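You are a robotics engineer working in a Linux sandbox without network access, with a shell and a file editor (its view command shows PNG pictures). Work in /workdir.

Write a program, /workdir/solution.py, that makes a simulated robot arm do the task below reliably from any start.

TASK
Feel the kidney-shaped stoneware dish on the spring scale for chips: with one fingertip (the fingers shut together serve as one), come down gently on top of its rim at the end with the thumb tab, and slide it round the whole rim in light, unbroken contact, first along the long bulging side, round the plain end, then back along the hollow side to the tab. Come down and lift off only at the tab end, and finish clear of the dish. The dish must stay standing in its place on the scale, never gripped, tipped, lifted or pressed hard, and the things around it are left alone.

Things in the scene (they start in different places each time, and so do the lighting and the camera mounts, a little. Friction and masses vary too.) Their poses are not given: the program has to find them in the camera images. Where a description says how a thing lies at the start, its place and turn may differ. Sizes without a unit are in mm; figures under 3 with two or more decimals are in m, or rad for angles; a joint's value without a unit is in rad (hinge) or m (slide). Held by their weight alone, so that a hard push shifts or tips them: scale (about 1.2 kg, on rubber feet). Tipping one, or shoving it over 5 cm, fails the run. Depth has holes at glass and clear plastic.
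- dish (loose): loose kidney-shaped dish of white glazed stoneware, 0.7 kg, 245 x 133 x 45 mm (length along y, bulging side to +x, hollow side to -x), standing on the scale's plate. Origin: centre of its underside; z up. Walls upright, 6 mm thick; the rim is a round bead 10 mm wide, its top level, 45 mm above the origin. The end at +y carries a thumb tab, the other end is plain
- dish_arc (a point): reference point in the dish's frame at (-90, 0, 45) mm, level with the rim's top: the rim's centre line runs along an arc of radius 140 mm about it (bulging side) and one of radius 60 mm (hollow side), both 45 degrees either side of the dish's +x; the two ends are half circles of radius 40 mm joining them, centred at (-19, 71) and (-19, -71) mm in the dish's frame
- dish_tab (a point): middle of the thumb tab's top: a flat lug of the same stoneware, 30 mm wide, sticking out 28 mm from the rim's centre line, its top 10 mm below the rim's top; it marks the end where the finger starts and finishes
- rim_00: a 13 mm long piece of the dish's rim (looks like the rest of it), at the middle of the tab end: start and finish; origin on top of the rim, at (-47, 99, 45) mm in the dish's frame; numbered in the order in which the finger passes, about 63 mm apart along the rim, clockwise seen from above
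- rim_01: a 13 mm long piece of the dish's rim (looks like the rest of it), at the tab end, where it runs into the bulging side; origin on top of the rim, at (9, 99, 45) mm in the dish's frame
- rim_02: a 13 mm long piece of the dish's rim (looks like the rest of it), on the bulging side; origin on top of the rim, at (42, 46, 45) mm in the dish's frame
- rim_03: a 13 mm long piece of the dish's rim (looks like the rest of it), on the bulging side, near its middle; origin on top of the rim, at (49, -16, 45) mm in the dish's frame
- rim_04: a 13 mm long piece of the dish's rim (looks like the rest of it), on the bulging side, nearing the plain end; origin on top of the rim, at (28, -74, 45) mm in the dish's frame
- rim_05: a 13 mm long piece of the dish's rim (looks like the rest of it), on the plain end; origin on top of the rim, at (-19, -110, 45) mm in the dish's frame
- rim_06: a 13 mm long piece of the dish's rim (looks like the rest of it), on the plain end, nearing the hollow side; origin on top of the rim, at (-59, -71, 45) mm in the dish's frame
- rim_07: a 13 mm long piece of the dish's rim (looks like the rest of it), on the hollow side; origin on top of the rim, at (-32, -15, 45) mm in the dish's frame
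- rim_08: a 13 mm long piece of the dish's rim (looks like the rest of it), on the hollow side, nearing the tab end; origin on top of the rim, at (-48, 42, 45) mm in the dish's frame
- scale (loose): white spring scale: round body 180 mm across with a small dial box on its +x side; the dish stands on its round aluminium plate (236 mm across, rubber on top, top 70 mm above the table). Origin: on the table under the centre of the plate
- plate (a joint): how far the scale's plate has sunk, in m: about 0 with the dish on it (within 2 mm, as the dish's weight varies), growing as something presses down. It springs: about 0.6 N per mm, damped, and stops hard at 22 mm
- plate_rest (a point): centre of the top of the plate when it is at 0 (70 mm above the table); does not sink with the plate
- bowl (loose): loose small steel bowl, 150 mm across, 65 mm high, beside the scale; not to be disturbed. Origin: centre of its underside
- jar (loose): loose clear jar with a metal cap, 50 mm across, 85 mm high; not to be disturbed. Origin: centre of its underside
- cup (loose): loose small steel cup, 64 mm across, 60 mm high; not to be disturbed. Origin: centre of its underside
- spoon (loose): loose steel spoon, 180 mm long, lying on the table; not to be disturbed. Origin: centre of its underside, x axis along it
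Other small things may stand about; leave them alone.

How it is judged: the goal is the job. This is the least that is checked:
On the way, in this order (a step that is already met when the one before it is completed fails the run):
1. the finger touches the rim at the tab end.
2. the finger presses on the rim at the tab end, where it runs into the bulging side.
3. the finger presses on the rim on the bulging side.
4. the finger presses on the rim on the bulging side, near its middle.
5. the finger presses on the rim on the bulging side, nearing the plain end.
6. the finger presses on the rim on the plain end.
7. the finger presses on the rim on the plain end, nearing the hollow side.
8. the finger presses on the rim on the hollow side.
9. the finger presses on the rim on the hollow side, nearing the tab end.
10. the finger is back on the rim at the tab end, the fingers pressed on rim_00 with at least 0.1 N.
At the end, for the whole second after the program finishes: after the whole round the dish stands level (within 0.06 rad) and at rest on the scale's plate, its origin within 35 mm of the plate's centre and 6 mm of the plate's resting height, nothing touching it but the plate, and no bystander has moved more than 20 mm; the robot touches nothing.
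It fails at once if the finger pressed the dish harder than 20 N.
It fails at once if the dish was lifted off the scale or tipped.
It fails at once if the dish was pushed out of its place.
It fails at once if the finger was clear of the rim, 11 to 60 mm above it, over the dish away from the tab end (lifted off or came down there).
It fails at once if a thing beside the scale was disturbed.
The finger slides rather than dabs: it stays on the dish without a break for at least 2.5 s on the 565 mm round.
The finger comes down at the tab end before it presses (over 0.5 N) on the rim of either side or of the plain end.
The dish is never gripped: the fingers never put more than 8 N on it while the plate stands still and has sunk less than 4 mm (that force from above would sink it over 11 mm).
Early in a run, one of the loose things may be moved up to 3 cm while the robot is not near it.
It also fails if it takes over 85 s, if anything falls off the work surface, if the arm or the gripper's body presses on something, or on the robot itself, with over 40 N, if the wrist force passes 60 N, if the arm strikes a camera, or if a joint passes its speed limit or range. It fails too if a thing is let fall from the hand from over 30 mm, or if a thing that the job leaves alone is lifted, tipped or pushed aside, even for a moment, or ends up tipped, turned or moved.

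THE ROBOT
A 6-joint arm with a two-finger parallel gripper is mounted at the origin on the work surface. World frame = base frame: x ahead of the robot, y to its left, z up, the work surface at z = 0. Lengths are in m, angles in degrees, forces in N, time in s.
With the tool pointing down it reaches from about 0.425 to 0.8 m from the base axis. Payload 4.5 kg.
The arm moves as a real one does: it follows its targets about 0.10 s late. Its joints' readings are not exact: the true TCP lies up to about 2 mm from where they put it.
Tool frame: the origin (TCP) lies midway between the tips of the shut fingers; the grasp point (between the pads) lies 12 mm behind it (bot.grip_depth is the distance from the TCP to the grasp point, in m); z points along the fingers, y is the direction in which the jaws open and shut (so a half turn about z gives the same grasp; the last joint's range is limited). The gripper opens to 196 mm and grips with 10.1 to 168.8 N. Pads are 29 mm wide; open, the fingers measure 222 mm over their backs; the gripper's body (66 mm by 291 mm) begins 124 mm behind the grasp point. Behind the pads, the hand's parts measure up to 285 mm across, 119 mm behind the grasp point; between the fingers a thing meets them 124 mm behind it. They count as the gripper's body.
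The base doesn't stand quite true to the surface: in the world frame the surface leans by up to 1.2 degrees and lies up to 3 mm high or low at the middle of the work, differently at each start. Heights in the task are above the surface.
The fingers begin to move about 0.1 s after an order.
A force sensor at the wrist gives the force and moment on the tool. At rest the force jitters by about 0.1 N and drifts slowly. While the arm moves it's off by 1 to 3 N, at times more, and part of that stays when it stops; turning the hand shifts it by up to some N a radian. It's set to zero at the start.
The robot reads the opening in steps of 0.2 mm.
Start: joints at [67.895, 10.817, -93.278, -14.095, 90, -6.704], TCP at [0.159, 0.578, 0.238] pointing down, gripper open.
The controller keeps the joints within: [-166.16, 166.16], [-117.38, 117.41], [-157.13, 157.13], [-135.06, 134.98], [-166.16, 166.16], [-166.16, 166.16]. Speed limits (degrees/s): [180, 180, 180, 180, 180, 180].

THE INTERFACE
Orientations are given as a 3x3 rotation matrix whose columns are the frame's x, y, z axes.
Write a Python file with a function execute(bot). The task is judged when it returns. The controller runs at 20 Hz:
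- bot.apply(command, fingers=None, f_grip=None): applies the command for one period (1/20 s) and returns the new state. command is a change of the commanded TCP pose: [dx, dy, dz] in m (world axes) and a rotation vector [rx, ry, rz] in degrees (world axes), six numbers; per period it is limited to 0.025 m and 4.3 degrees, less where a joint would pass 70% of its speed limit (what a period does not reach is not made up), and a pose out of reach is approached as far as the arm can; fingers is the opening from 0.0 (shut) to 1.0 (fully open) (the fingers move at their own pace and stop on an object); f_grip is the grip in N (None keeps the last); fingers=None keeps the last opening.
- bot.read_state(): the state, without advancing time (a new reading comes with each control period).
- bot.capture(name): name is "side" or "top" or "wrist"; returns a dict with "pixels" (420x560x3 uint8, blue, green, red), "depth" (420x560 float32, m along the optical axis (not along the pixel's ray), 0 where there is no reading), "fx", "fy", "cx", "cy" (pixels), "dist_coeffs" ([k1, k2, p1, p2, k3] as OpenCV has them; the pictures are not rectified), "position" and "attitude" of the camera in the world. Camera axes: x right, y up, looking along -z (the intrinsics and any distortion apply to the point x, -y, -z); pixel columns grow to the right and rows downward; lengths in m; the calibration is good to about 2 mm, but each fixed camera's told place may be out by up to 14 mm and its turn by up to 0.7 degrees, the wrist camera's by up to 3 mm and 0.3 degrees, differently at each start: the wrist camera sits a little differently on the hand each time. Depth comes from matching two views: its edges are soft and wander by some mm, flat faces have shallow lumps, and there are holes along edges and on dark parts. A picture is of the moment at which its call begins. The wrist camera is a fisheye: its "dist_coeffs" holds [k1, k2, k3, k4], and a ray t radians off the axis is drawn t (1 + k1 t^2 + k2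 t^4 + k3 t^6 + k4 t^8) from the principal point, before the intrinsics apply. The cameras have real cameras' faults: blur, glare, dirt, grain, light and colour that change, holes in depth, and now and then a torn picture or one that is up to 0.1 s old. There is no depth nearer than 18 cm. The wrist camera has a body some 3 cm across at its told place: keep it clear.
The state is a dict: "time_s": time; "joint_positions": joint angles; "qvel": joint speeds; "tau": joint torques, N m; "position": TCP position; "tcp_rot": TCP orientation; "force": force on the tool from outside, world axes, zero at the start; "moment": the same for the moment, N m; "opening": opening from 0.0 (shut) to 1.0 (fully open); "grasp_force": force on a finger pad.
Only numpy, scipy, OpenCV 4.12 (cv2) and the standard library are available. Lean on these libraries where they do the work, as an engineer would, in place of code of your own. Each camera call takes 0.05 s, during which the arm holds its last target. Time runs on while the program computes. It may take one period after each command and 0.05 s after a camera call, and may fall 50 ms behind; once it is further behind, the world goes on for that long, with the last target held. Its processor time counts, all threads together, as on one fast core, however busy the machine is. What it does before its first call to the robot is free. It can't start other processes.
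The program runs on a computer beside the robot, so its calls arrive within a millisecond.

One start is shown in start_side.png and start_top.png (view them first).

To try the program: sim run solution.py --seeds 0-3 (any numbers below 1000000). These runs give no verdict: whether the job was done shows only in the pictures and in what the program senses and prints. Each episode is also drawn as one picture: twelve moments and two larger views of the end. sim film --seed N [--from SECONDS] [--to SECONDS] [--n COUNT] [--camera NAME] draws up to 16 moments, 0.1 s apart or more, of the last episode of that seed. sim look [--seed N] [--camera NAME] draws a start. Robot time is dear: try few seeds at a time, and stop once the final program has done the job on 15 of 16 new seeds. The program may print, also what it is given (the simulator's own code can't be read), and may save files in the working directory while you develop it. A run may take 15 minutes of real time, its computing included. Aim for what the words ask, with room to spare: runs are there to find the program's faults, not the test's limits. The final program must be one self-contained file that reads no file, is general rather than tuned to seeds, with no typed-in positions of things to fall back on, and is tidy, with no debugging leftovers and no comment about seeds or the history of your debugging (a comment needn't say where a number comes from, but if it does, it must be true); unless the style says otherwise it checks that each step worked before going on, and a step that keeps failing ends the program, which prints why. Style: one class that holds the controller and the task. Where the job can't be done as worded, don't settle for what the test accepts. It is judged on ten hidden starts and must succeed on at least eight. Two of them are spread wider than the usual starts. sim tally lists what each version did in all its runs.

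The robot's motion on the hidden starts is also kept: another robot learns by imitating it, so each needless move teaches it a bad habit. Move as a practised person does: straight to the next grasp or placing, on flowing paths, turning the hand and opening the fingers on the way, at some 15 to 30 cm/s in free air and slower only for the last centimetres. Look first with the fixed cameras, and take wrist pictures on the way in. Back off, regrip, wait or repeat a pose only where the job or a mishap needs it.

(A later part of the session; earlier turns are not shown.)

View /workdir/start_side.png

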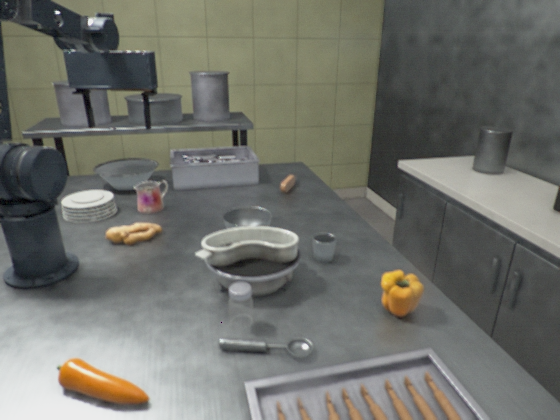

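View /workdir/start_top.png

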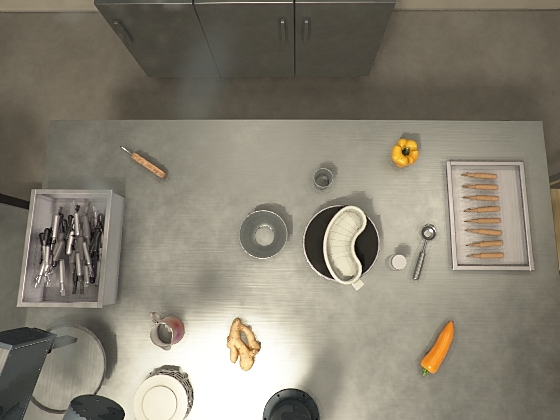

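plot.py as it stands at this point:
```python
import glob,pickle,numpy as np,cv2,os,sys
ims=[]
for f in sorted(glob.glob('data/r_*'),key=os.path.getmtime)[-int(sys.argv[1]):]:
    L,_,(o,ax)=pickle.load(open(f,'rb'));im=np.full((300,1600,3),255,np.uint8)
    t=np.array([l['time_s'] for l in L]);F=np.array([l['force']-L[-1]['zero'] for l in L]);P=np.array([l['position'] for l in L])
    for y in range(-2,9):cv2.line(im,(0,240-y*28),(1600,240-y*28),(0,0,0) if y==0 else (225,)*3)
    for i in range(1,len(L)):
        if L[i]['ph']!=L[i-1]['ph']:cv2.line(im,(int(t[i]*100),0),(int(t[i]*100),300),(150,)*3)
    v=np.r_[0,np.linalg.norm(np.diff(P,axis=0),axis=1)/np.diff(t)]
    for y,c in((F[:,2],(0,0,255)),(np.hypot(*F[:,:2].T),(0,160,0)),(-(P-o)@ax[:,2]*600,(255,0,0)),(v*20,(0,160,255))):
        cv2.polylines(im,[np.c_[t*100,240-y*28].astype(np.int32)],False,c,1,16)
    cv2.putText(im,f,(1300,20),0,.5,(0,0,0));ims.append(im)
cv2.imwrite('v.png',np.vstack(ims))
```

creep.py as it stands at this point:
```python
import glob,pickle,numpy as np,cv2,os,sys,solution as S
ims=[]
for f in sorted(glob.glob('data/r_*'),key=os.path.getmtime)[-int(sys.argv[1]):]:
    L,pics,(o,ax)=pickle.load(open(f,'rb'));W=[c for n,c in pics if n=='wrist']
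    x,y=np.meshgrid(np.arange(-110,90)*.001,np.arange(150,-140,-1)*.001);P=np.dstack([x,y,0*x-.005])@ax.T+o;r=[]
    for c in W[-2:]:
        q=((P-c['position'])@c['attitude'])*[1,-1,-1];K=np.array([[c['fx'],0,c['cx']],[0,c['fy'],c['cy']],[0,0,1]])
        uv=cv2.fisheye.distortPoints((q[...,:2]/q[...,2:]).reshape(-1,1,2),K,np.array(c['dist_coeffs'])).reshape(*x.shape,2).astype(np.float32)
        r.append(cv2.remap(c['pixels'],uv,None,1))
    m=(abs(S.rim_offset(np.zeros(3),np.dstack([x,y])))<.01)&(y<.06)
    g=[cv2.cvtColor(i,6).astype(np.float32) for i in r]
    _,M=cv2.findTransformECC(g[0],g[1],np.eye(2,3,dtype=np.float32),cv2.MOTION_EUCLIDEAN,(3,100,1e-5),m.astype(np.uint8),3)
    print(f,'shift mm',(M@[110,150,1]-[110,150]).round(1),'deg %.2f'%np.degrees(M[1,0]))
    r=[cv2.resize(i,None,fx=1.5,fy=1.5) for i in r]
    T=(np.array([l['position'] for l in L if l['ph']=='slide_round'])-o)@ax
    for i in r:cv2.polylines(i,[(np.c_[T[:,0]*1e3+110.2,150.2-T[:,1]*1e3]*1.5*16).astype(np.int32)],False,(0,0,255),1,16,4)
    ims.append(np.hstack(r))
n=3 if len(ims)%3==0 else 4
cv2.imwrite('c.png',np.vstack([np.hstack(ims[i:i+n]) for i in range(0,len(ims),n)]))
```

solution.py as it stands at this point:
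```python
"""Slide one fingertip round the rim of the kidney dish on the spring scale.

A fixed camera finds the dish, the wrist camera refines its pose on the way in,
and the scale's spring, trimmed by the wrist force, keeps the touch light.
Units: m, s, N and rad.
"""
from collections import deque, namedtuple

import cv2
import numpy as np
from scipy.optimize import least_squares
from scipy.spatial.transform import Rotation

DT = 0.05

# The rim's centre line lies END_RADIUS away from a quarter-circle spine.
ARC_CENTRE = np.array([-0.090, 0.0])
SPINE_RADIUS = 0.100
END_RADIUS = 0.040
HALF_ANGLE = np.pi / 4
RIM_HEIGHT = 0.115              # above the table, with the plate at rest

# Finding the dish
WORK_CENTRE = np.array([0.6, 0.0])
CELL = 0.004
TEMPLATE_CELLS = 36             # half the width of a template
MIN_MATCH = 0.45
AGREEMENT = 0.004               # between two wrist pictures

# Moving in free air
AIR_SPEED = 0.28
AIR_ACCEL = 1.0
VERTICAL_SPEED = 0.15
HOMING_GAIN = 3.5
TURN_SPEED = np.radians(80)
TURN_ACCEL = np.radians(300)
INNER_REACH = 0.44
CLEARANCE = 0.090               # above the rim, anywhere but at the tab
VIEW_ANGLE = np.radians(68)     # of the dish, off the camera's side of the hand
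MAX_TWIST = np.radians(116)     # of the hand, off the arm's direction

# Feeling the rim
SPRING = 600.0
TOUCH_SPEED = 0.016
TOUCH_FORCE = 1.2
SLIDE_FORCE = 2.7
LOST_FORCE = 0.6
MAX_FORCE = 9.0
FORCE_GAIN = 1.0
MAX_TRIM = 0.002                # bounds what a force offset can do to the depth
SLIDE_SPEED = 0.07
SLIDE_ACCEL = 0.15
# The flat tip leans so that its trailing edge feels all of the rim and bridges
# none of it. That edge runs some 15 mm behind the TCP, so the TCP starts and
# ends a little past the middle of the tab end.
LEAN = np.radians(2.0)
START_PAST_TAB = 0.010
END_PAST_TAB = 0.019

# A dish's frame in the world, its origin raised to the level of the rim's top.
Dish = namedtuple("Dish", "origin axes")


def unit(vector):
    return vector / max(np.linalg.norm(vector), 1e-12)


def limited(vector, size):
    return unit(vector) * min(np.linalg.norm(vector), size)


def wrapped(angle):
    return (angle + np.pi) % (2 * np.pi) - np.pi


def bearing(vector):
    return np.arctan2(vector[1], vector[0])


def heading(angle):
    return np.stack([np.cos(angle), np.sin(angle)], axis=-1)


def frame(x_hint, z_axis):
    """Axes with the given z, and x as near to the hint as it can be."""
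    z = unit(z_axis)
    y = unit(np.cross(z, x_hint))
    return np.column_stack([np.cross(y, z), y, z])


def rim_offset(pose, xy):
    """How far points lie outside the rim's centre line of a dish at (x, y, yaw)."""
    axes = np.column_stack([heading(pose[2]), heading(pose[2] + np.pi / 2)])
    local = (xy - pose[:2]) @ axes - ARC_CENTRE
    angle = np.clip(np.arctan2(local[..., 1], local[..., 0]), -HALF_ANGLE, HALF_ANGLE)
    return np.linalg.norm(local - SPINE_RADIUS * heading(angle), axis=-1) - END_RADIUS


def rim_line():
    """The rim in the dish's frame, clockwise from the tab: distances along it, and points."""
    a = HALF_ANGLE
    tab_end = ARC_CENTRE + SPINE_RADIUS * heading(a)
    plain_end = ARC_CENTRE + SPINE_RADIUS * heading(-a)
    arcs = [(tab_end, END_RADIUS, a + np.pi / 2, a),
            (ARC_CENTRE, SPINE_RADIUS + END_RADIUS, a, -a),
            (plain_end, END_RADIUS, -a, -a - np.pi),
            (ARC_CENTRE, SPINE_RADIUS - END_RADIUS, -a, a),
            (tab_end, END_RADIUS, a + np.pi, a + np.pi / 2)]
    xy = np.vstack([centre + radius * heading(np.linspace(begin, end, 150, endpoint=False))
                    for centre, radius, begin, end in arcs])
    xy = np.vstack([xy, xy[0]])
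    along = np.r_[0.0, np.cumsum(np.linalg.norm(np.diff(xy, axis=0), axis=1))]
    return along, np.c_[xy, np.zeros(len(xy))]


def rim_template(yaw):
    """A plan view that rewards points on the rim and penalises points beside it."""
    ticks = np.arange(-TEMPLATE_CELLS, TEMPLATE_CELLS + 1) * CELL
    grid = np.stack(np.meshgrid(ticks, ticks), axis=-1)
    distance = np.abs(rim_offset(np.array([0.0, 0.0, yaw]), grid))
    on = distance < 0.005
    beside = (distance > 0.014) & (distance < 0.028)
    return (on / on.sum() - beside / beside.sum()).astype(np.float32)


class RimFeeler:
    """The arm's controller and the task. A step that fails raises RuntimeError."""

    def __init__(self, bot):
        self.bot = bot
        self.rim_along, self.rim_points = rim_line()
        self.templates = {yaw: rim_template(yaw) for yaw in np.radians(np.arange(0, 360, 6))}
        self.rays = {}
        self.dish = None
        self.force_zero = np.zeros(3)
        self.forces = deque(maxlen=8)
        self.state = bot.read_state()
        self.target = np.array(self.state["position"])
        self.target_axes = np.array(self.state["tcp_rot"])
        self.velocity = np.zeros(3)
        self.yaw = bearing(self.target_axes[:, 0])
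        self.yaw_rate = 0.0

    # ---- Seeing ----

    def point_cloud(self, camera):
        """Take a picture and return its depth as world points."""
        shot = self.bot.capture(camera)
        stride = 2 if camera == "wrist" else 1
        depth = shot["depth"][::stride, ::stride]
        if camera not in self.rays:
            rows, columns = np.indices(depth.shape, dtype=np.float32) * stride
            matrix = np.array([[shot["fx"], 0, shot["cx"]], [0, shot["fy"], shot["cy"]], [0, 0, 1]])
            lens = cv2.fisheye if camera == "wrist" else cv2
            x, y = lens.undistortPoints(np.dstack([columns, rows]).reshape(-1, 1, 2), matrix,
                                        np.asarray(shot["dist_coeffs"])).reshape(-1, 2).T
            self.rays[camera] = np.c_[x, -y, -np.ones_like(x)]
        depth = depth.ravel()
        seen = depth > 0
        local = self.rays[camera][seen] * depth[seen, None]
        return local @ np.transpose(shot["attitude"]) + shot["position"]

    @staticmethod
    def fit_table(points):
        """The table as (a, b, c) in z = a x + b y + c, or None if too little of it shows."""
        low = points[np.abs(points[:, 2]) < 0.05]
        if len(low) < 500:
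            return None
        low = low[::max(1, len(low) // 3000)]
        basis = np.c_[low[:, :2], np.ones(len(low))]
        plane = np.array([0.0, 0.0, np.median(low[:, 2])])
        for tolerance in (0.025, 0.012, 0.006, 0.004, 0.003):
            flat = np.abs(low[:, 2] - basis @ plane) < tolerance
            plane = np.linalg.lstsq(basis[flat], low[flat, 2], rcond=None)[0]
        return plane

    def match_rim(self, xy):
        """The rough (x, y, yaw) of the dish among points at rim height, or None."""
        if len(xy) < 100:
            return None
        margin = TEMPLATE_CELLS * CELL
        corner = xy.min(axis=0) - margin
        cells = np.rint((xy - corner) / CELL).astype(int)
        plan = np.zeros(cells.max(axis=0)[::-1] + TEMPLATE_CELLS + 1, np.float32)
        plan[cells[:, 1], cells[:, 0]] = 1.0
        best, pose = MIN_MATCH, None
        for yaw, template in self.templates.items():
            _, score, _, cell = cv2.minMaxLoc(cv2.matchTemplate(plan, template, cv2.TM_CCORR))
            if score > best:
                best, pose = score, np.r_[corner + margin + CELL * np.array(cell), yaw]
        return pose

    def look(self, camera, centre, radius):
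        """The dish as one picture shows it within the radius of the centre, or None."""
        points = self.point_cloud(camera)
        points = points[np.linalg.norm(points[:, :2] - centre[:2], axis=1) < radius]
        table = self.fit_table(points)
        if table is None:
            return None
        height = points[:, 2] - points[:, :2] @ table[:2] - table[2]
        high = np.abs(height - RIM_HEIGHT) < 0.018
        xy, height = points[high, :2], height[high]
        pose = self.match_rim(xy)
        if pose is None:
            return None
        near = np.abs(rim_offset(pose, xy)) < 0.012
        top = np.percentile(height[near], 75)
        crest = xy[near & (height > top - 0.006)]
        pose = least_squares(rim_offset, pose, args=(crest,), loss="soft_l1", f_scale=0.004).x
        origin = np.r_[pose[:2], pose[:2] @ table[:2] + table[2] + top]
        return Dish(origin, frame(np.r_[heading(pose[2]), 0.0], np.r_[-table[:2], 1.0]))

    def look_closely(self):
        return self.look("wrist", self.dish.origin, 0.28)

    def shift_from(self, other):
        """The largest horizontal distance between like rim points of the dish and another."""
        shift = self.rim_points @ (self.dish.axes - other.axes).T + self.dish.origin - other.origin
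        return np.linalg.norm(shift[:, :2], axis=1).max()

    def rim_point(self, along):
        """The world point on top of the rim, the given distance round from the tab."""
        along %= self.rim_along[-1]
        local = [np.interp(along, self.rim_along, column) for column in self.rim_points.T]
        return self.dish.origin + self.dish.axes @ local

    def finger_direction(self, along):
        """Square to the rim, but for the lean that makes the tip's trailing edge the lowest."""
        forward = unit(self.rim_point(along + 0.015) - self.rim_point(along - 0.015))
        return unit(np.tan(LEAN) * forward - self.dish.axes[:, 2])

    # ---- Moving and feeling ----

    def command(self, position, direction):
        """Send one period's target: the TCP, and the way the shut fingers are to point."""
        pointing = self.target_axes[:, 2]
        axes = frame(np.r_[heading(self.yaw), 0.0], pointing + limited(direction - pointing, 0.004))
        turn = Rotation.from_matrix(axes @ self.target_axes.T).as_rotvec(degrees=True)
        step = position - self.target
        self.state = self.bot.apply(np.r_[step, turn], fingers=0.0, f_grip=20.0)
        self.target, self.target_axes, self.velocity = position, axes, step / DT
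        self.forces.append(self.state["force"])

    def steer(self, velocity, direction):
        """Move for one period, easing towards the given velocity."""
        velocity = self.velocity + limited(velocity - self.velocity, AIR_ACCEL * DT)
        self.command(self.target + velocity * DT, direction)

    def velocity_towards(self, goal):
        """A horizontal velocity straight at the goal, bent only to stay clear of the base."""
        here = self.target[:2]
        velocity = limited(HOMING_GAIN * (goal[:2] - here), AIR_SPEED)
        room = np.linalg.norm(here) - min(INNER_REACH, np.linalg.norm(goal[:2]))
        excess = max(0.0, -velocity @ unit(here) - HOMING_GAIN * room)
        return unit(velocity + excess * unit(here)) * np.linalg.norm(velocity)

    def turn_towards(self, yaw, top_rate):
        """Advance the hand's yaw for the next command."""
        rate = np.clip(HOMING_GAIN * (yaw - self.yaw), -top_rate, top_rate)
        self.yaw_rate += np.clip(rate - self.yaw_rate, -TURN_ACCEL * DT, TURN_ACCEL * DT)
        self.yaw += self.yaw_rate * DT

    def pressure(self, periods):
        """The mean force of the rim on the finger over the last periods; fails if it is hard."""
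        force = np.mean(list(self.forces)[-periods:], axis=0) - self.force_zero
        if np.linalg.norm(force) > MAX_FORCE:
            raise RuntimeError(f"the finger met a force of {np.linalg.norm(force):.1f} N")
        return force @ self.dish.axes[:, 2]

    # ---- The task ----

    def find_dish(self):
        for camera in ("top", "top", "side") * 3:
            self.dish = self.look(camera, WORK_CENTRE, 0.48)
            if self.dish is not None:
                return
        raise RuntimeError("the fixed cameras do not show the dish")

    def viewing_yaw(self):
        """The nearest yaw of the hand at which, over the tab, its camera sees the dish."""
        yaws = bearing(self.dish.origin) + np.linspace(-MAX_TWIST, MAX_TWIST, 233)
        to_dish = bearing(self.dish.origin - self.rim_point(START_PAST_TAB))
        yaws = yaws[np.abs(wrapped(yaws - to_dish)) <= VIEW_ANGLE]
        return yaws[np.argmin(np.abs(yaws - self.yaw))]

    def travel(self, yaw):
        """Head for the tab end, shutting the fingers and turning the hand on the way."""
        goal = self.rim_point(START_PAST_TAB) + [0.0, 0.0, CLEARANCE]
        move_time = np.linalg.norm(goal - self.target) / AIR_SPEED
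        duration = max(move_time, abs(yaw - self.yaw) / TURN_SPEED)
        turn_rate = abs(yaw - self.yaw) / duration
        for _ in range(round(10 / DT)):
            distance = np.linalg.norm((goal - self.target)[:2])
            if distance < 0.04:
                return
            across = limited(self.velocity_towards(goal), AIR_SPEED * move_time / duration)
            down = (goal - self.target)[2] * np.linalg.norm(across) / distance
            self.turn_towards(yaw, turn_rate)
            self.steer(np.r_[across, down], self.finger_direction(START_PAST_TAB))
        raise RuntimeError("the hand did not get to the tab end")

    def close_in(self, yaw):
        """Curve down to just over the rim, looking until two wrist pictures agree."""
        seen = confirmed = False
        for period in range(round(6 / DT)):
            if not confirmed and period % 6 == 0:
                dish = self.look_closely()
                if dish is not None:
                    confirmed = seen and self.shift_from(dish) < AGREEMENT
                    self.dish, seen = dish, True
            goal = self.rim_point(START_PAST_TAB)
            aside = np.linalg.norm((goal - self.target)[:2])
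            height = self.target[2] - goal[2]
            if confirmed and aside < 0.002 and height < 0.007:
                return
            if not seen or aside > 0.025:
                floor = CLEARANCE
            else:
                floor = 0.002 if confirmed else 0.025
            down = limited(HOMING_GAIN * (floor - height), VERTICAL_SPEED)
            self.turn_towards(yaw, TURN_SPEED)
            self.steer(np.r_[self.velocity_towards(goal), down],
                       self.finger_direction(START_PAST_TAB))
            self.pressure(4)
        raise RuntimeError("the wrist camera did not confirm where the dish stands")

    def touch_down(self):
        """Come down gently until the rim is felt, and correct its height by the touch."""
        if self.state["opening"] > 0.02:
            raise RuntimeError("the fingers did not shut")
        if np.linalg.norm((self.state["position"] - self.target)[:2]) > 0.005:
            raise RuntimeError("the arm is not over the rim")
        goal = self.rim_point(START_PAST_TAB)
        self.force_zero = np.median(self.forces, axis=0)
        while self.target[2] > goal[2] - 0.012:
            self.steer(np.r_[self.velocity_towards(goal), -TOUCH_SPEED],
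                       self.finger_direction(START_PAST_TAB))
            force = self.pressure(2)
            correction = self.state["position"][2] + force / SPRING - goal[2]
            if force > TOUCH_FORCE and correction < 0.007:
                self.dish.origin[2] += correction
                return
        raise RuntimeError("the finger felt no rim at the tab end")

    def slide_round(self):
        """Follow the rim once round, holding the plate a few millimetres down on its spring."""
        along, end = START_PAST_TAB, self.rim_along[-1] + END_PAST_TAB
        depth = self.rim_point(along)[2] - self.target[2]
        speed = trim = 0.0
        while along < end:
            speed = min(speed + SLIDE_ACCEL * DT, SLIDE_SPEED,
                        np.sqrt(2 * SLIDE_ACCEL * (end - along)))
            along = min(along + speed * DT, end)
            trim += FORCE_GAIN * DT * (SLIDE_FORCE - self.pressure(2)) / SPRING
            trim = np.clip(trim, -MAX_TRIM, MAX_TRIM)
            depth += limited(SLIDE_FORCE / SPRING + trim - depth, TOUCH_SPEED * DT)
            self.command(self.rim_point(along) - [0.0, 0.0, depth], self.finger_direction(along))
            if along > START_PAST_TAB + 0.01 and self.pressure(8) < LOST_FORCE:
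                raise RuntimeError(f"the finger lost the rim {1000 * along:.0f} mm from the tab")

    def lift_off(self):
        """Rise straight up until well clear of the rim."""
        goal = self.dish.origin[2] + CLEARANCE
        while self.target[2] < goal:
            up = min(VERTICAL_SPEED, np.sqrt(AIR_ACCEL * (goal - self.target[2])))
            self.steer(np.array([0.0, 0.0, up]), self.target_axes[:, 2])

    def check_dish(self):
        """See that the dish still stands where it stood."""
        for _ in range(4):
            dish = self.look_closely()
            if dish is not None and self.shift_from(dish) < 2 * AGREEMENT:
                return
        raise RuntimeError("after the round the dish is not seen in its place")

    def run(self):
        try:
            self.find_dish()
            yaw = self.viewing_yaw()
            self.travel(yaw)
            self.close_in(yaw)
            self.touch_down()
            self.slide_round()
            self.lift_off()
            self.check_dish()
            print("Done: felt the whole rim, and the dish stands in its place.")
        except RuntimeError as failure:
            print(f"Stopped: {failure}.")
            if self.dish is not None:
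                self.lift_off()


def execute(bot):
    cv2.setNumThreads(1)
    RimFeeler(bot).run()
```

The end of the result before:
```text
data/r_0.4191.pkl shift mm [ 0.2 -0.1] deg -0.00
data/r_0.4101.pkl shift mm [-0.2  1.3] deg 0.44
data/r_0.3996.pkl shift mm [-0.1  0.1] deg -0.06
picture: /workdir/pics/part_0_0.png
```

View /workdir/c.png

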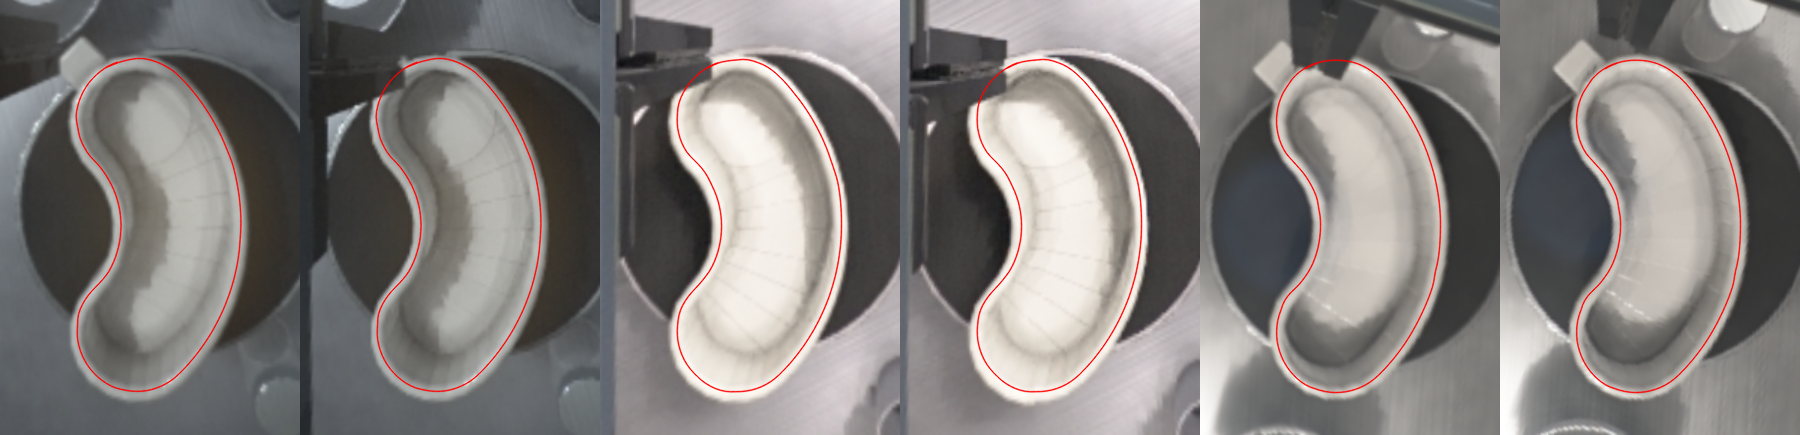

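```bash
cd /workdir; python3 - <<'E'
s=open('solution.py').read()
def R(a,b):
    global s
    assert s.count(a)==1,a
    s=s.replace(a,b)
R("TOUCH_FORCE = 1.2","TOUCH_FORCE = 1.5")
R("MAX_TRIM = 0.002                # bounds","TRIM_RANGE = (-0.0015, 0.003)   # bounds")
R("np.clip(trim, -MAX_TRIM, MAX_TRIM)","np.clip(trim, *TRIM_RANGE)")
R("np.median(self.forces, axis=0)","np.mean(list(self.forces)[-5:], axis=0)")
R('''        """Follow the rim once round, holding the plate a few millimetres down on its spring."""
''','''        """Follow the rim once round, holding the plate a few millimetres down on its spring.

        Returns the least and the greatest smoothed force on the way.
        """
''')
R("        speed = trim = 0.0\n","        speed = trim = 0.0\n        felt = []\n")
R('''            if along > START_PAST_TAB + 0.01 and self.pressure(8) < LOST_FORCE:
                raise RuntimeError(f"the finger lost the rim {1000 * along:.0f} mm from the tab")
''','''            felt.append(self.pressure(2))
            if np.mean(felt[-8:]) < LOST_FORCE:
                raise RuntimeError(f"the finger lost the rim {1000 * along:.0f} mm from the tab")
        return min(felt), max(felt)
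''')
R('''"""See that the dish still stands where it stood."""''','''"""See that the dish still stands where it stood; returns its apparent shift."""''')
R('''2 * AGREEMENT:
                return
''','''2 * AGREEMENT:
                return self.shift_from(dish)
''')
R("            self.slide_round()\n","            least, greatest = self.slide_round()\n")
R('''            self.check_dish()
            print("Done: felt the whole rim, and the dish stands in its place.")
''','''            shift = self.check_dish()
            print(f"Done: felt the whole rim with {least:.1f} to {greatest:.1f} N; "
                  f"the dish is seen within {1000 * shift:.1f} mm of its place.")
''')
R("deque(maxlen=8)","deque(maxlen=5)")
R("np.mean(list(self.forces)[-5:], axis=0)","np.mean(self.forces, axis=0)")
open('solution.py','w').write(s)
E
cat > off.py <<'E'
import glob,pickle,solution as S,numpy as np
for f in sorted(glob.glob('data/p_*')):
    d=pickle.load(open(f,'rb'))
    class B: read_state=lambda s:d['state']; capture=lambda s,n:d[n]
    r=S.RimFeeler(B())
    print([(x.origin.round(3),round(np.degrees(S.bearing(x.axes[:,0])))) if x else None for x in (r.look(c,S.WORK_CENTRE,.48) for c in('top','side'))])
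E
python3 off.py
cat solution.py tail.txt > dev.py; cat >> dev.py <<'E'
def fd(s):
    RimFeeler.find_dish(s);a=s.dish.origin[0]*1e5
    s.dish=Dish(s.dish.origin+np.r_[.035*heading(a),0],Rotation.from_euler('z',10*np.sign(np.sin(3*a)),degrees=True).as_matrix()@s.dish.axes)
Dbg.find_dish=fd
E
sim run dev.py --seeds 5-8; python3 plot.py 4; python3 creep.py 4
```

View /workdir/v.png

View /workdir/pics/part_0_0.png

```text
[(array([ 0.546, -0.017,  0.121]), -176), (array([ 0.552, -0.01 ,  0.111]), -177)]
[(array([ 0.524, -0.029,  0.11 ]), -118), (array([ 0.53 , -0.018,  0.094]), -120)]
[(array([0.492, 0.19 , 0.104]), -172), (array([0.483, 0.193, 0.118]), -173)]
[(array([ 0.602, -0.025,  0.114]), 64), (array([ 0.596, -0.026,  0.103]), 64)]
[(array([0.552, 0.104, 0.106]), -14), (array([0.567, 0.085, 0.1  ]), -14)]
[(array([0.565, 0.114, 0.099]), -134), (array([0.563, 0.104, 0.109]), -134)]
seed 5: ran (14.82 s, 0.07 s of it while the program computed)
  peaks (forces smoothed over 0.04 s; joint_speed as a share of its limit): {'wrist_N': 3.55, 'joint_speed': 0.18}
  printed:
    Done: felt the whole rim with 1.2 to 3.6 N; the dish is seen within 1.7 mm of its place.
    top 0.0 0.136 [491.9, 189.5, 104.1, -172.1]
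    wrist 2.27 0.091 [494.2, 190.7, 117.6, -172.7]
    wrist 2.62 0.056 [495.3, 190.7, 117.5, -172.3]
    wrist 13.47 0.07 [495.7, 191.6, 117.3, -172.8]
    0.4076 rim z 120.9 zero -0.55 | slide 4.1-12.7 s Fz min 1.03 mean 2.58 max 3.83 lat max 2.89 j6 74 j3 130
seed 6: ran (15.2 s)
  peaks (forces smoothed over 0.04 s; joint_speed as a share of its limit): {'wrist_N': 3.91, 'joint_speed': 0.2}
  printed:
    Done: felt the whole rim with 1.8 to 3.6 N; the dish is seen within 0.6 mm of its place.
    top 0.0 0.179 [547.0, -30.6, 111.5, -65.8]
    wrist 2.4 0.062 [547.4, -28.1, 118.1, -66.7]
    wrist 2.75 0.075 [548.3, -28.0, 118.2, -66.7]
    wrist 13.85 0.078 [548.8, -27.8, 118.2, -66.7]
    0.4127 rim z 120.0 zero -0.36 | slide 4.5-13.1 s Fz min 1.56 mean 2.66 max 4.03 lat max 2.90 j6 56 j3 135
seed 7: ran (14.8 s, 0.05 s of it while the program computed)
  peaks (forces smoothed over 0.04 s; joint_speed as a share of its limit): {'wrist_N': 3.71, 'joint_speed': 0.19}
  printed:
    Done: felt the whole rim with 1.6 to 3.5 N; the dish is seen within 1.5 mm of its place.
    top 0.0 0.192 [542.2, 227.6, 116.8, 106.4]
    wrist 2.1 0.061 [543.7, 229.6, 123.6, 105.3]
    wrist 2.45 0.054 [545.6, 229.3, 123.6, 104.4]
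    wrist 13.45 0.057 [545.8, 229.7, 123.7, 103.7]
    0.3705 rim z 123.6 zero -0.35 | slide 4.1-12.7 s Fz min 1.14 mean 2.65 max 3.93 lat max 3.29 j6 65 j3 130
seed 8: ran (14.35 s)
  peaks (forces smoothed over 0.04 s; joint_speed as a share of its limit): {'wrist_N': 3.81, 'joint_speed': 0.18}
  printed:
    Done: felt the whole rim with 1.5 to 3.5 N; the dish is seen within 1.7 mm of its place.
    top 0.0 0.168 [528.4, 123.2, 113.3, -34.0]
    wrist 1.95 0.092 [526.7, 131.1, 116.2, -34.8]
    wrist 2.3 0.058 [526.9, 131.2, 116.3, -35.3]
    wrist 13.0 0.076 [527.9, 131.5, 116.2, -34.8]
    0.4118 rim z 120.3 zero -0.39 | slide 3.6-12.2 s Fz min 1.21 mean 2.58 max 3.96 lat max 3.40 j6 42 j3 135
seed 5 drawn, picture: /workdir/pics/film_16_5.png
seed 6 drawn, picture: /workdir/pics/film_16_6.png
seed 7 drawn, picture: /workdir/pics/film_16_7.png
seed 8 drawn, picture: /workdir/pics/film_16_8.png
4 run
data/r_0.4076.pkl shift mm [-0.4 -1.3] deg -0.50
data/r_0.4118.pkl shift mm [ 0.2 -0.1] deg 0.12
data/r_0.4127.pkl shift mm [-0.6 -0.5] deg -0.06
data/r_0.3705.pkl shift mm [-0.1 -0.6] deg -0.35
```

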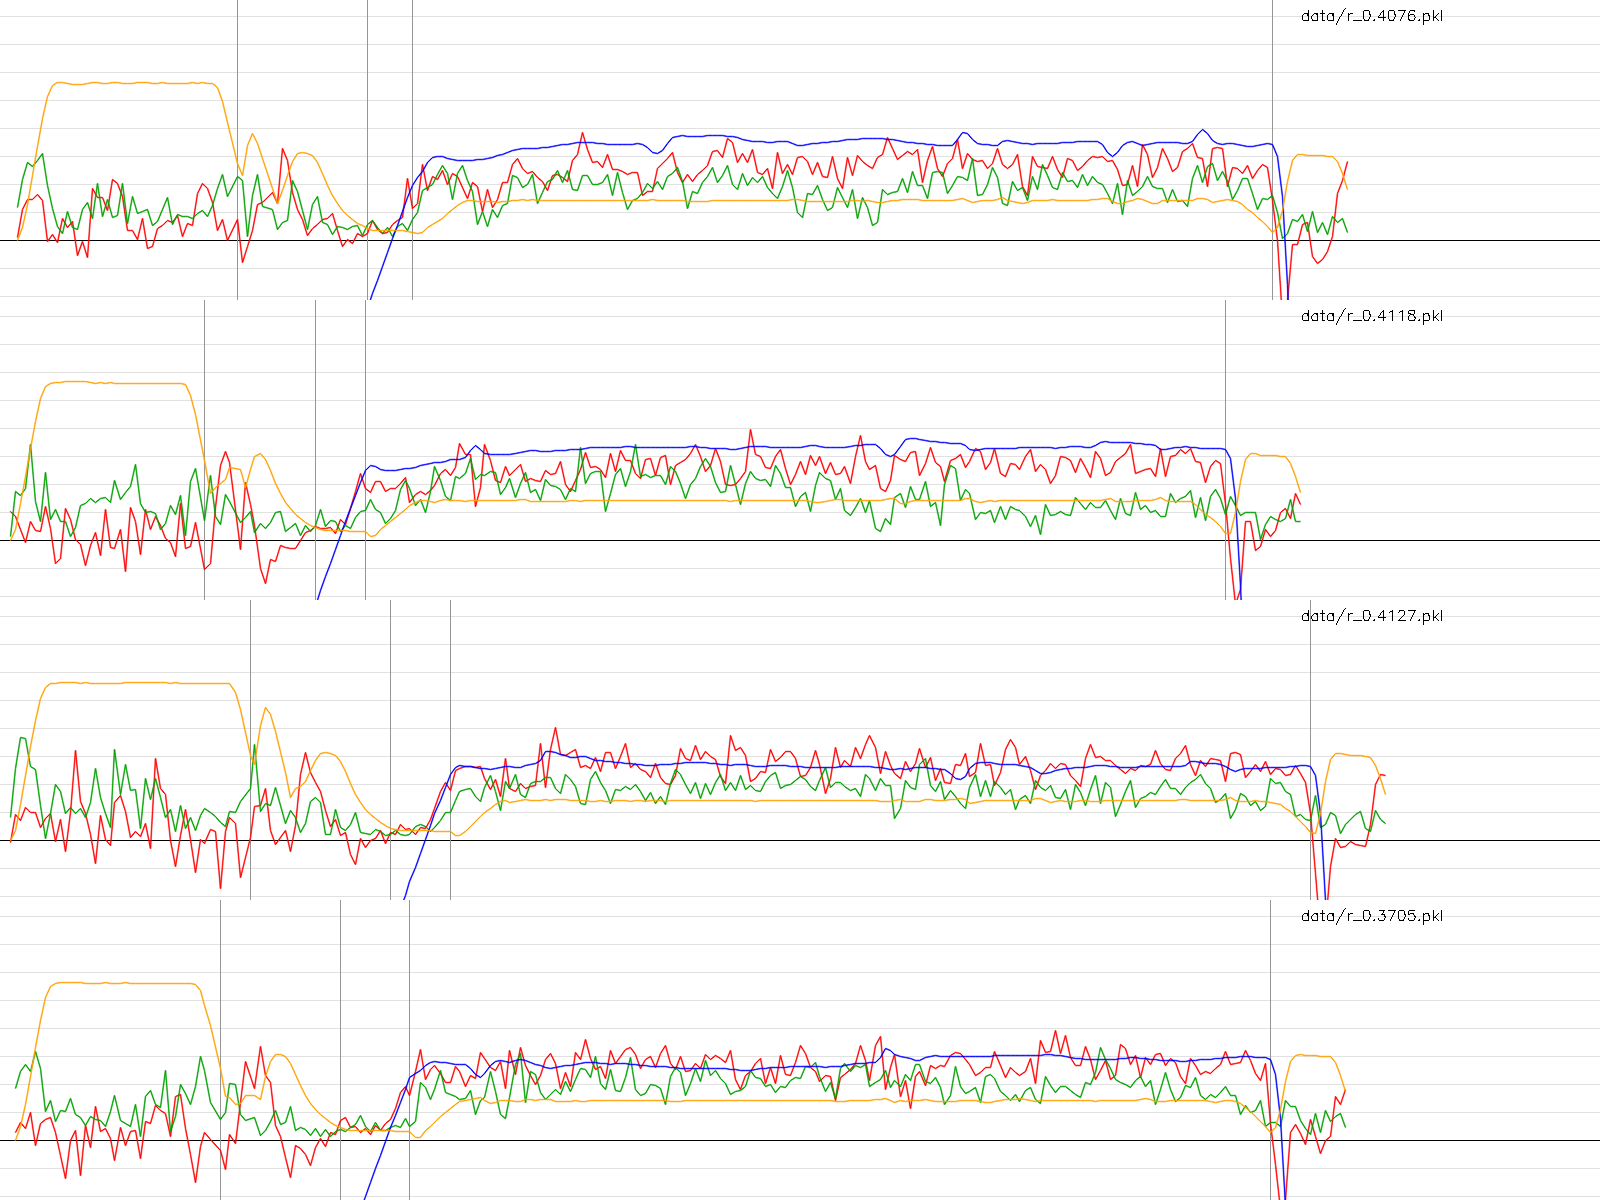

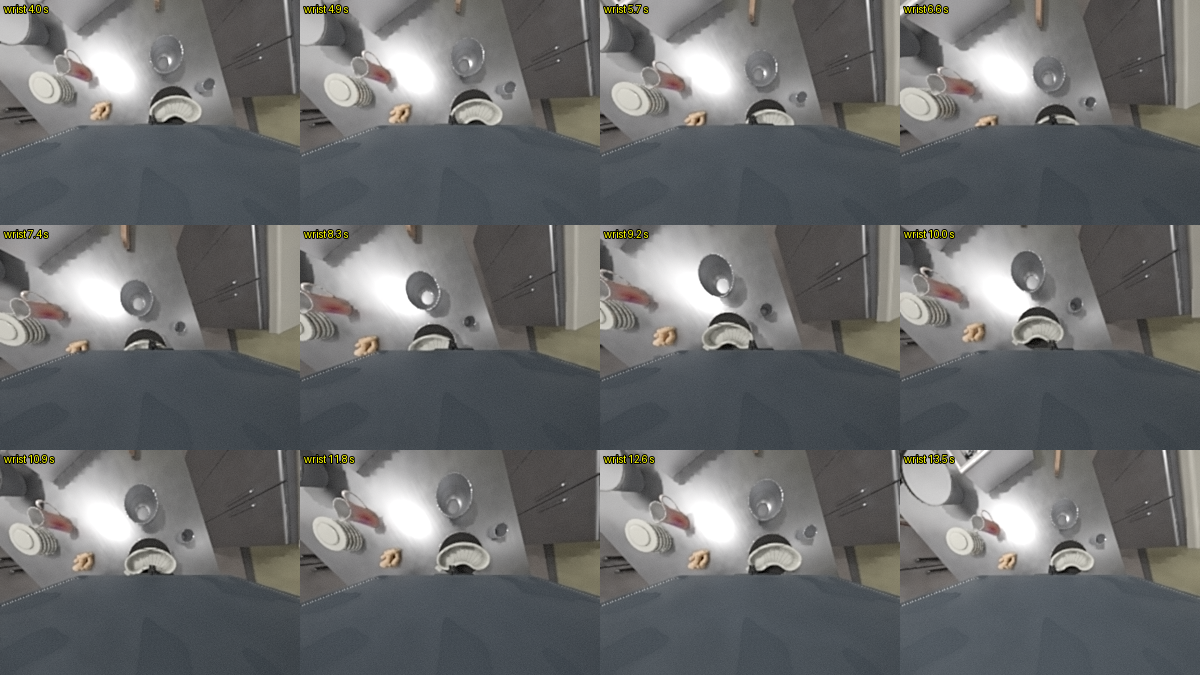

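```bash
cd /workdir; sed -i 's/height < 0.007:/height < 0.009:/; s/floor = 0.002 if/floor = 0.004 if/; s/correction < 0.007:/correction < 0.008:/' solution.py
cat solution.py tail.txt > dev.py; echo 'Dbg.viewing_yaw=lambda s:bearing(s.dish.origin)+MAX_TWIST' >> dev.py; sim run dev.py --seeds 3
```

```bash
cd /workdir; cp $(ls -t pics/film_*_3.png | head -1) f.png
```

View /workdir/f.png

```text
seed 3: ran (15.4 s)
  peaks (forces smoothed over 0.04 s; joint_speed as a share of its limit): {'wrist_N': 3.83, 'joint_speed': 0.26}
  printed:
    Done: felt the whole rim with 1.4 to 3.8 N; the dish is seen within 0.5 mm of its place.
    top 0.0 0.133 [523.6, -29.3, 110.5, -118.3]
    wrist 2.9 0.085 [525.3, -20.6, 110.3, -119.0]
    wrist 3.25 0.083 [525.1, -20.4, 110.3, -119.7]
    wrist 14.05 0.087 [524.8, -20.1, 110.1, -119.7]
    0.4072 rim z 111.8 zero -0.31 | slide 4.8-13.3 s Fz min 1.21 mean 2.61 max 3.81 lat max 3.32 j6 129 j3 139
seed 3 drawn, picture: /workdir/pics/film_17_3.png
1 run
```

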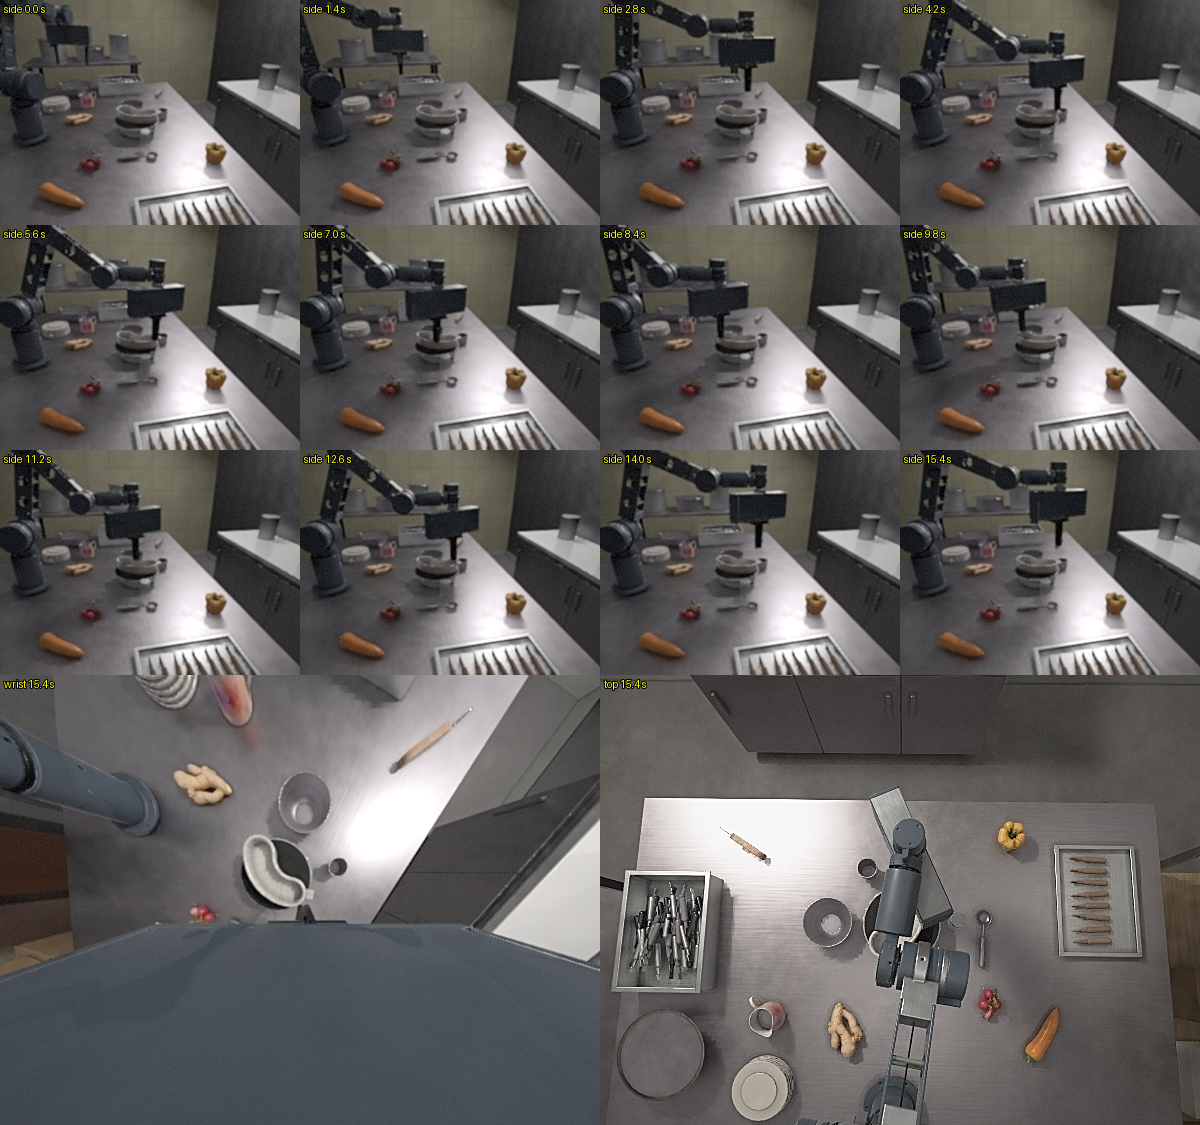

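```bash
cd /workdir; sim run solution.py --seeds 100-107 | grep -v printed:
```

```text
seed 100: ran (15.55 s)
  peaks (forces smoothed over 0.04 s; joint_speed as a share of its limit): {'wrist_N': 3.93, 'joint_speed': 0.2}
    Done: felt the whole rim with 1.7 to 3.4 N; the dish is seen within 0.4 mm of its place.
seed 101: ran (15.3 s)
  peaks (forces smoothed over 0.04 s; joint_speed as a share of its limit): {'wrist_N': 4.01, 'joint_speed': 0.18}
    Done: felt the whole rim with 1.3 to 4.1 N; the dish is seen within 1.5 mm of its place.
seed 102: ran (14.45 s, 0.05 s of it while the program computed)
  peaks (forces smoothed over 0.04 s; joint_speed as a share of its limit): {'wrist_N': 3.86, 'joint_speed': 0.2}
    Done: felt the whole rim with 1.6 to 3.9 N; the dish is seen within 0.5 mm of its place.
seed 103: ran (16.15 s, 0.05 s of it while the program computed)
  peaks (forces smoothed over 0.04 s; joint_speed as a share of its limit): {'wrist_N': 3.67, 'joint_speed': 0.25}
    Done: felt the whole rim with 1.7 to 3.6 N; the dish is seen within 0.2 mm of its place.
seed 104: ran (14.92 s, 0.07 s of it while the program computed)
  peaks (forces smoothed over 0.04 s; joint_speed as a share of its limit): {'wrist_N': 3.39, 'joint_speed': 0.19}
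    Done: felt the whole rim with 1.6 to 3.5 N; the dish is seen within 0.8 mm of its place.
seed 105: ran (14.65 s, 0.05 s of it while the program computed)
  peaks (forces smoothed over 0.04 s; joint_speed as a share of its limit): {'wrist_N': 3.39, 'joint_speed': 0.17}
    Done: felt the whole rim with 1.7 to 3.7 N; the dish is seen within 0.3 mm of its place.
seed 106: ran (15.8 s)
  peaks (forces smoothed over 0.04 s; joint_speed as a share of its limit): {'wrist_N': 4.02, 'joint_speed': 0.23}
    Done: felt the whole rim with 1.5 to 3.5 N; the dish is seen within 0.5 mm of its place.
seed 107: ran (15.9 s, 0.05 s of it while the program computed)
  peaks (forces smoothed over 0.04 s; joint_speed as a share of its limit): {'wrist_N': 4.34, 'joint_speed': 0.19}
    Done: felt the whole rim with 1.6 to 4.4 N; the dish is seen within 1.3 mm of its place.
seed 100 drawn, picture: /workdir/pics/film_25_100.png
seed 101 drawn, picture: /workdir/pics/film_25_101.png
seed 102 drawn, picture: /workdir/pics/film_25_102.png
seed 103 drawn, picture: /workdir/pics/film_25_103.png
seed 104 drawn, picture: /workdir/pics/film_25_104.png
seed 105 drawn, picture: /workdir/pics/film_25_105.png
seed 106 drawn, picture: /workdir/pics/film_25_106.png
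seed 107 drawn, picture: /workdir/pics/film_25_107.png
8 run
```

```bash
cd /workdir; sim run solution.py --seeds 108-115 | grep -v -e printed: -e drawn; python3 - <<'E'
import cv2,glob,numpy as np
r=[]
for s in range(100,116):
    im=cv2.imread(glob.glob(f'pics/film_*_{s}.png')[0])
    t=lambda i:im[i//4*225+30:i//4*225+200,i%4*300+50:i%4*300+240]
    r.append(np.hstack([t(0),t(5),t(8),t(11),im[775:945,200:400]]))
cv2.imwrite('v.png',np.vstack([np.hstack(r[i:i+2]) for i in range(0,16,2)]))
E
sim tally | tail -8
```

View /workdir/v.png

```text
seed 108: ran (14.9 s)
  peaks (forces smoothed over 0.04 s; joint_speed as a share of its limit): {'wrist_N': 3.88, 'joint_speed': 0.19}
    Done: felt the whole rim with 1.4 to 3.8 N; the dish is seen within 1.2 mm of its place.
seed 109: ran (14.21 s, 0.11 s of it while the program computed)
  peaks (forces smoothed over 0.04 s; joint_speed as a share of its limit): {'wrist_N': 3.82, 'joint_speed': 0.19}
    Done: felt the whole rim with 1.6 to 3.5 N; the dish is seen within 0.9 mm of its place.
seed 110: ran (14.95 s)
  peaks (forces smoothed over 0.04 s; joint_speed as a share of its limit): {'wrist_N': 3.56, 'joint_speed': 0.22}
    Done: felt the whole rim with 1.4 to 3.4 N; the dish is seen within 0.6 mm of its place.
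seed 111: ran (16.0 s)
  peaks (forces smoothed over 0.04 s; joint_speed as a share of its limit): {'wrist_N': 3.76, 'joint_speed': 0.2}
    Done: felt the whole rim with 1.2 to 3.8 N; the dish is seen within 0.6 mm of its place.
seed 112: ran (15.25 s, 0.05 s of it while the program computed)
  peaks (forces smoothed over 0.04 s; joint_speed as a share of its limit): {'wrist_N': 3.82, 'joint_speed': 0.27}
    Done: felt the whole rim with 1.4 to 3.5 N; the dish is seen within 1.2 mm of its place.
seed 113: ran (15.45 s)
  peaks (forces smoothed over 0.04 s; joint_speed as a share of its limit): {'wrist_N': 3.84, 'joint_speed': 0.25}
    Done: felt the whole rim with 1.5 to 3.4 N; the dish is seen within 1.3 mm of its place.
seed 114: ran (14.8 s)
  peaks (forces smoothed over 0.04 s; joint_speed as a share of its limit): {'wrist_N': 3.93, 'joint_speed': 0.19}
    Done: felt the whole rim with 1.5 to 4.1 N; the dish is seen within 1.1 mm of its place.
seed 115: ran (15.05 s, 0.05 s of it while the program computed)
  peaks (forces smoothed over 0.04 s; joint_speed as a share of its limit): {'wrist_N': 3.83, 'joint_speed': 0.17}
    Done: felt the whole rim with 1.4 to 3.8 N; the dish is seen within 0.7 mm of its place.
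8 run
version 1, probe.py: 6 runs, on seeds 0-5; peak wrist force 0 N, highest fall 0 mm, largest shift of a thing to be left alone 0 mm
version 2, probe2.py: 3 runs, on seeds 2-4; peak wrist force 5 N, highest fall 0 mm, largest shift of a thing to be left alone 0 mm
version 3, dev.py: 3 runs, on seeds 0-2; peak wrist force 4 N, highest fall 0 mm, largest shift of a thing to be left alone 0 mm
version 4, dev.py: 4 runs, on seeds 5-8; peak wrist force 4 N, highest fall 0 mm, largest shift of a thing to be left alone 0 mm
version 5, dev.py: 1 runs, on seeds 3; peak wrist force 4 N, highest fall 0 mm, largest shift of a thing to be left alone 0 mm
version 6, solution.py as it stands: 16 runs, on seeds 100-115; peak wrist force 4 N, highest fall 0 mm, largest shift of a thing to be left alone 0 mm
```

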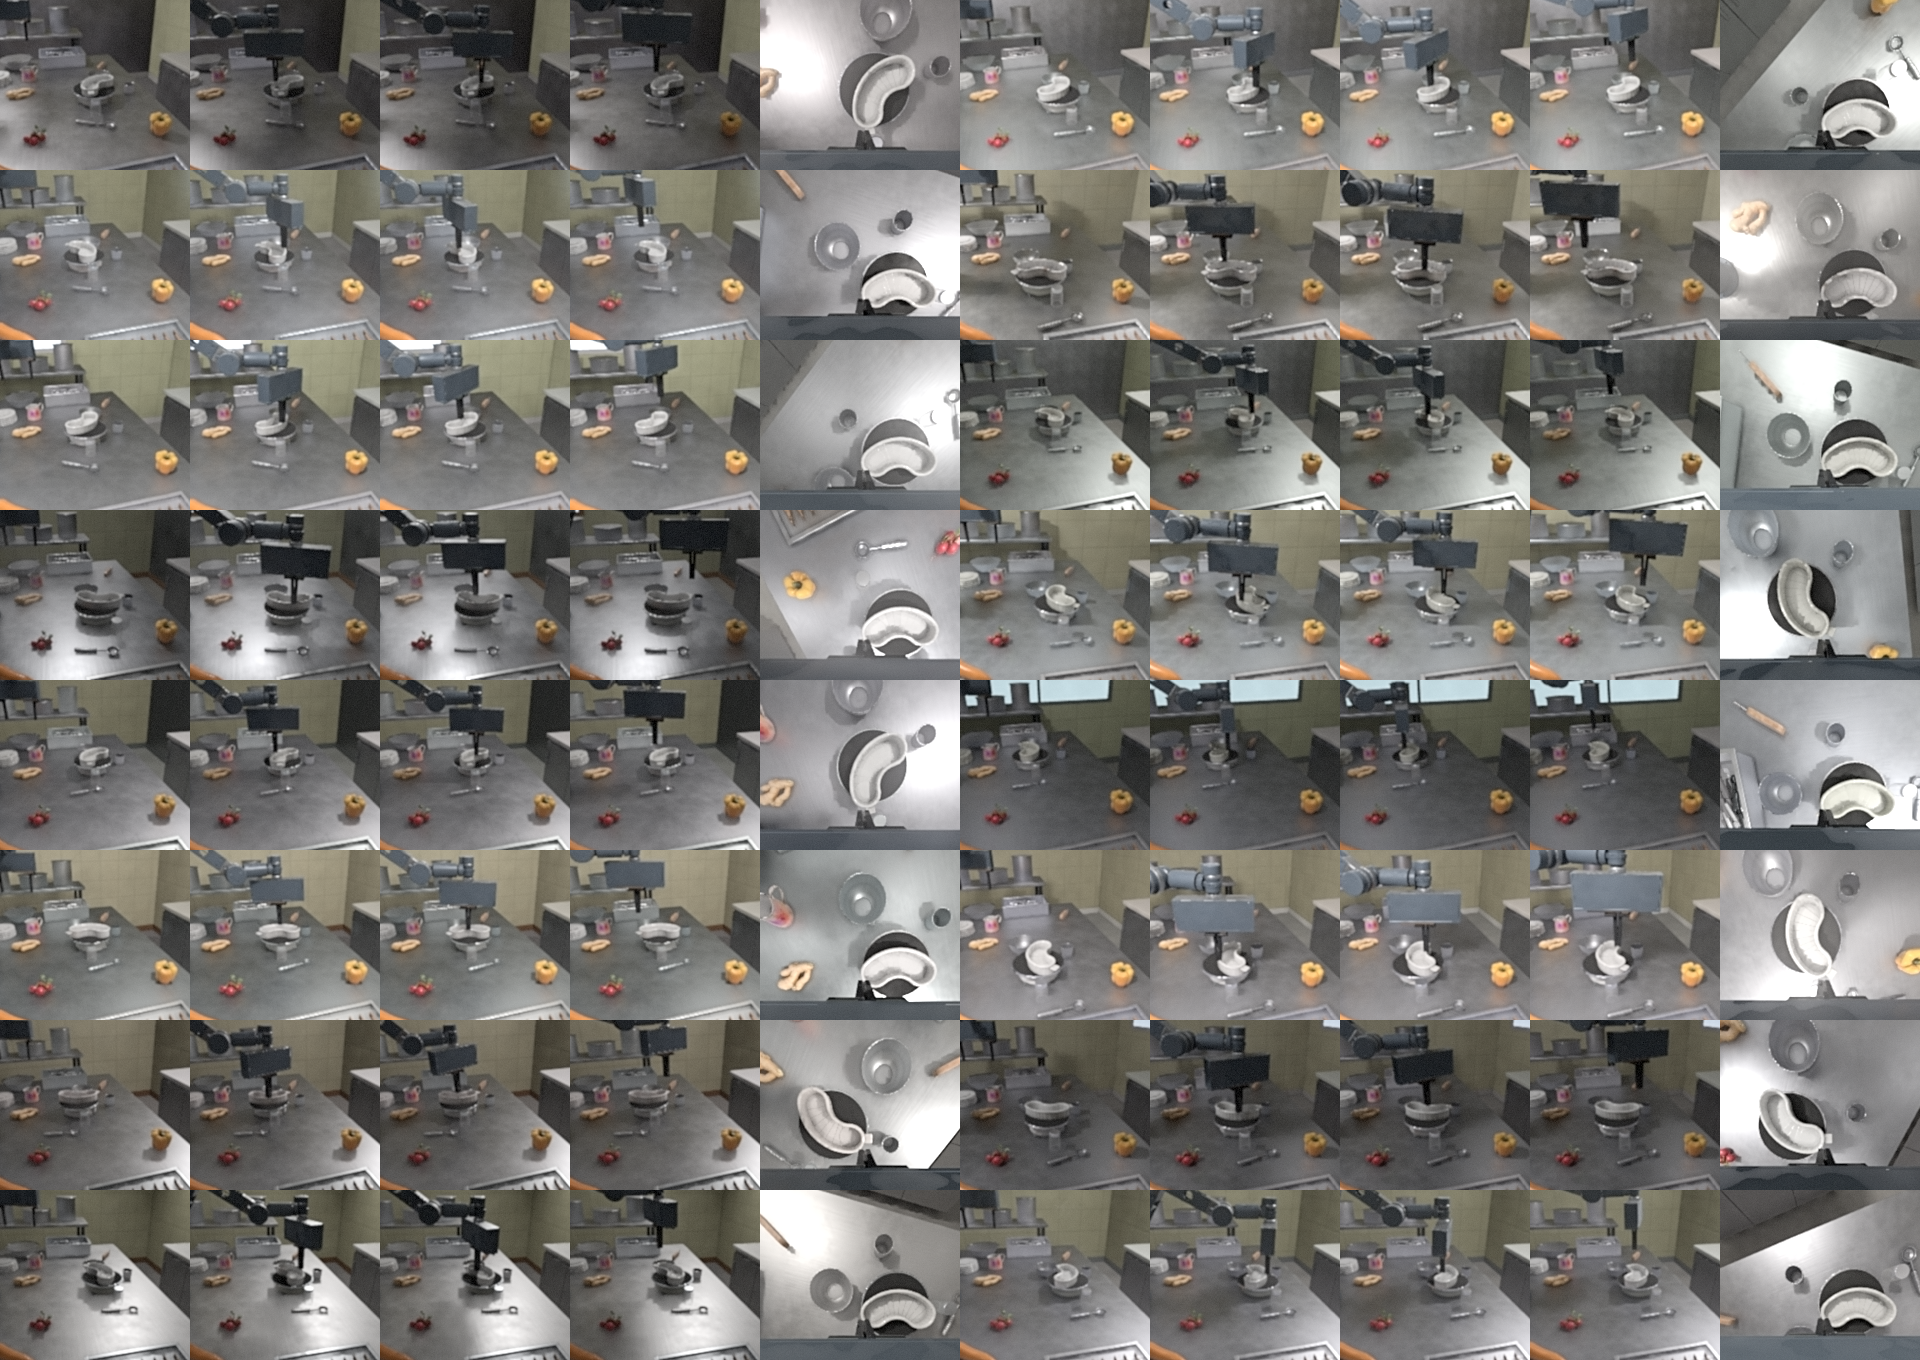

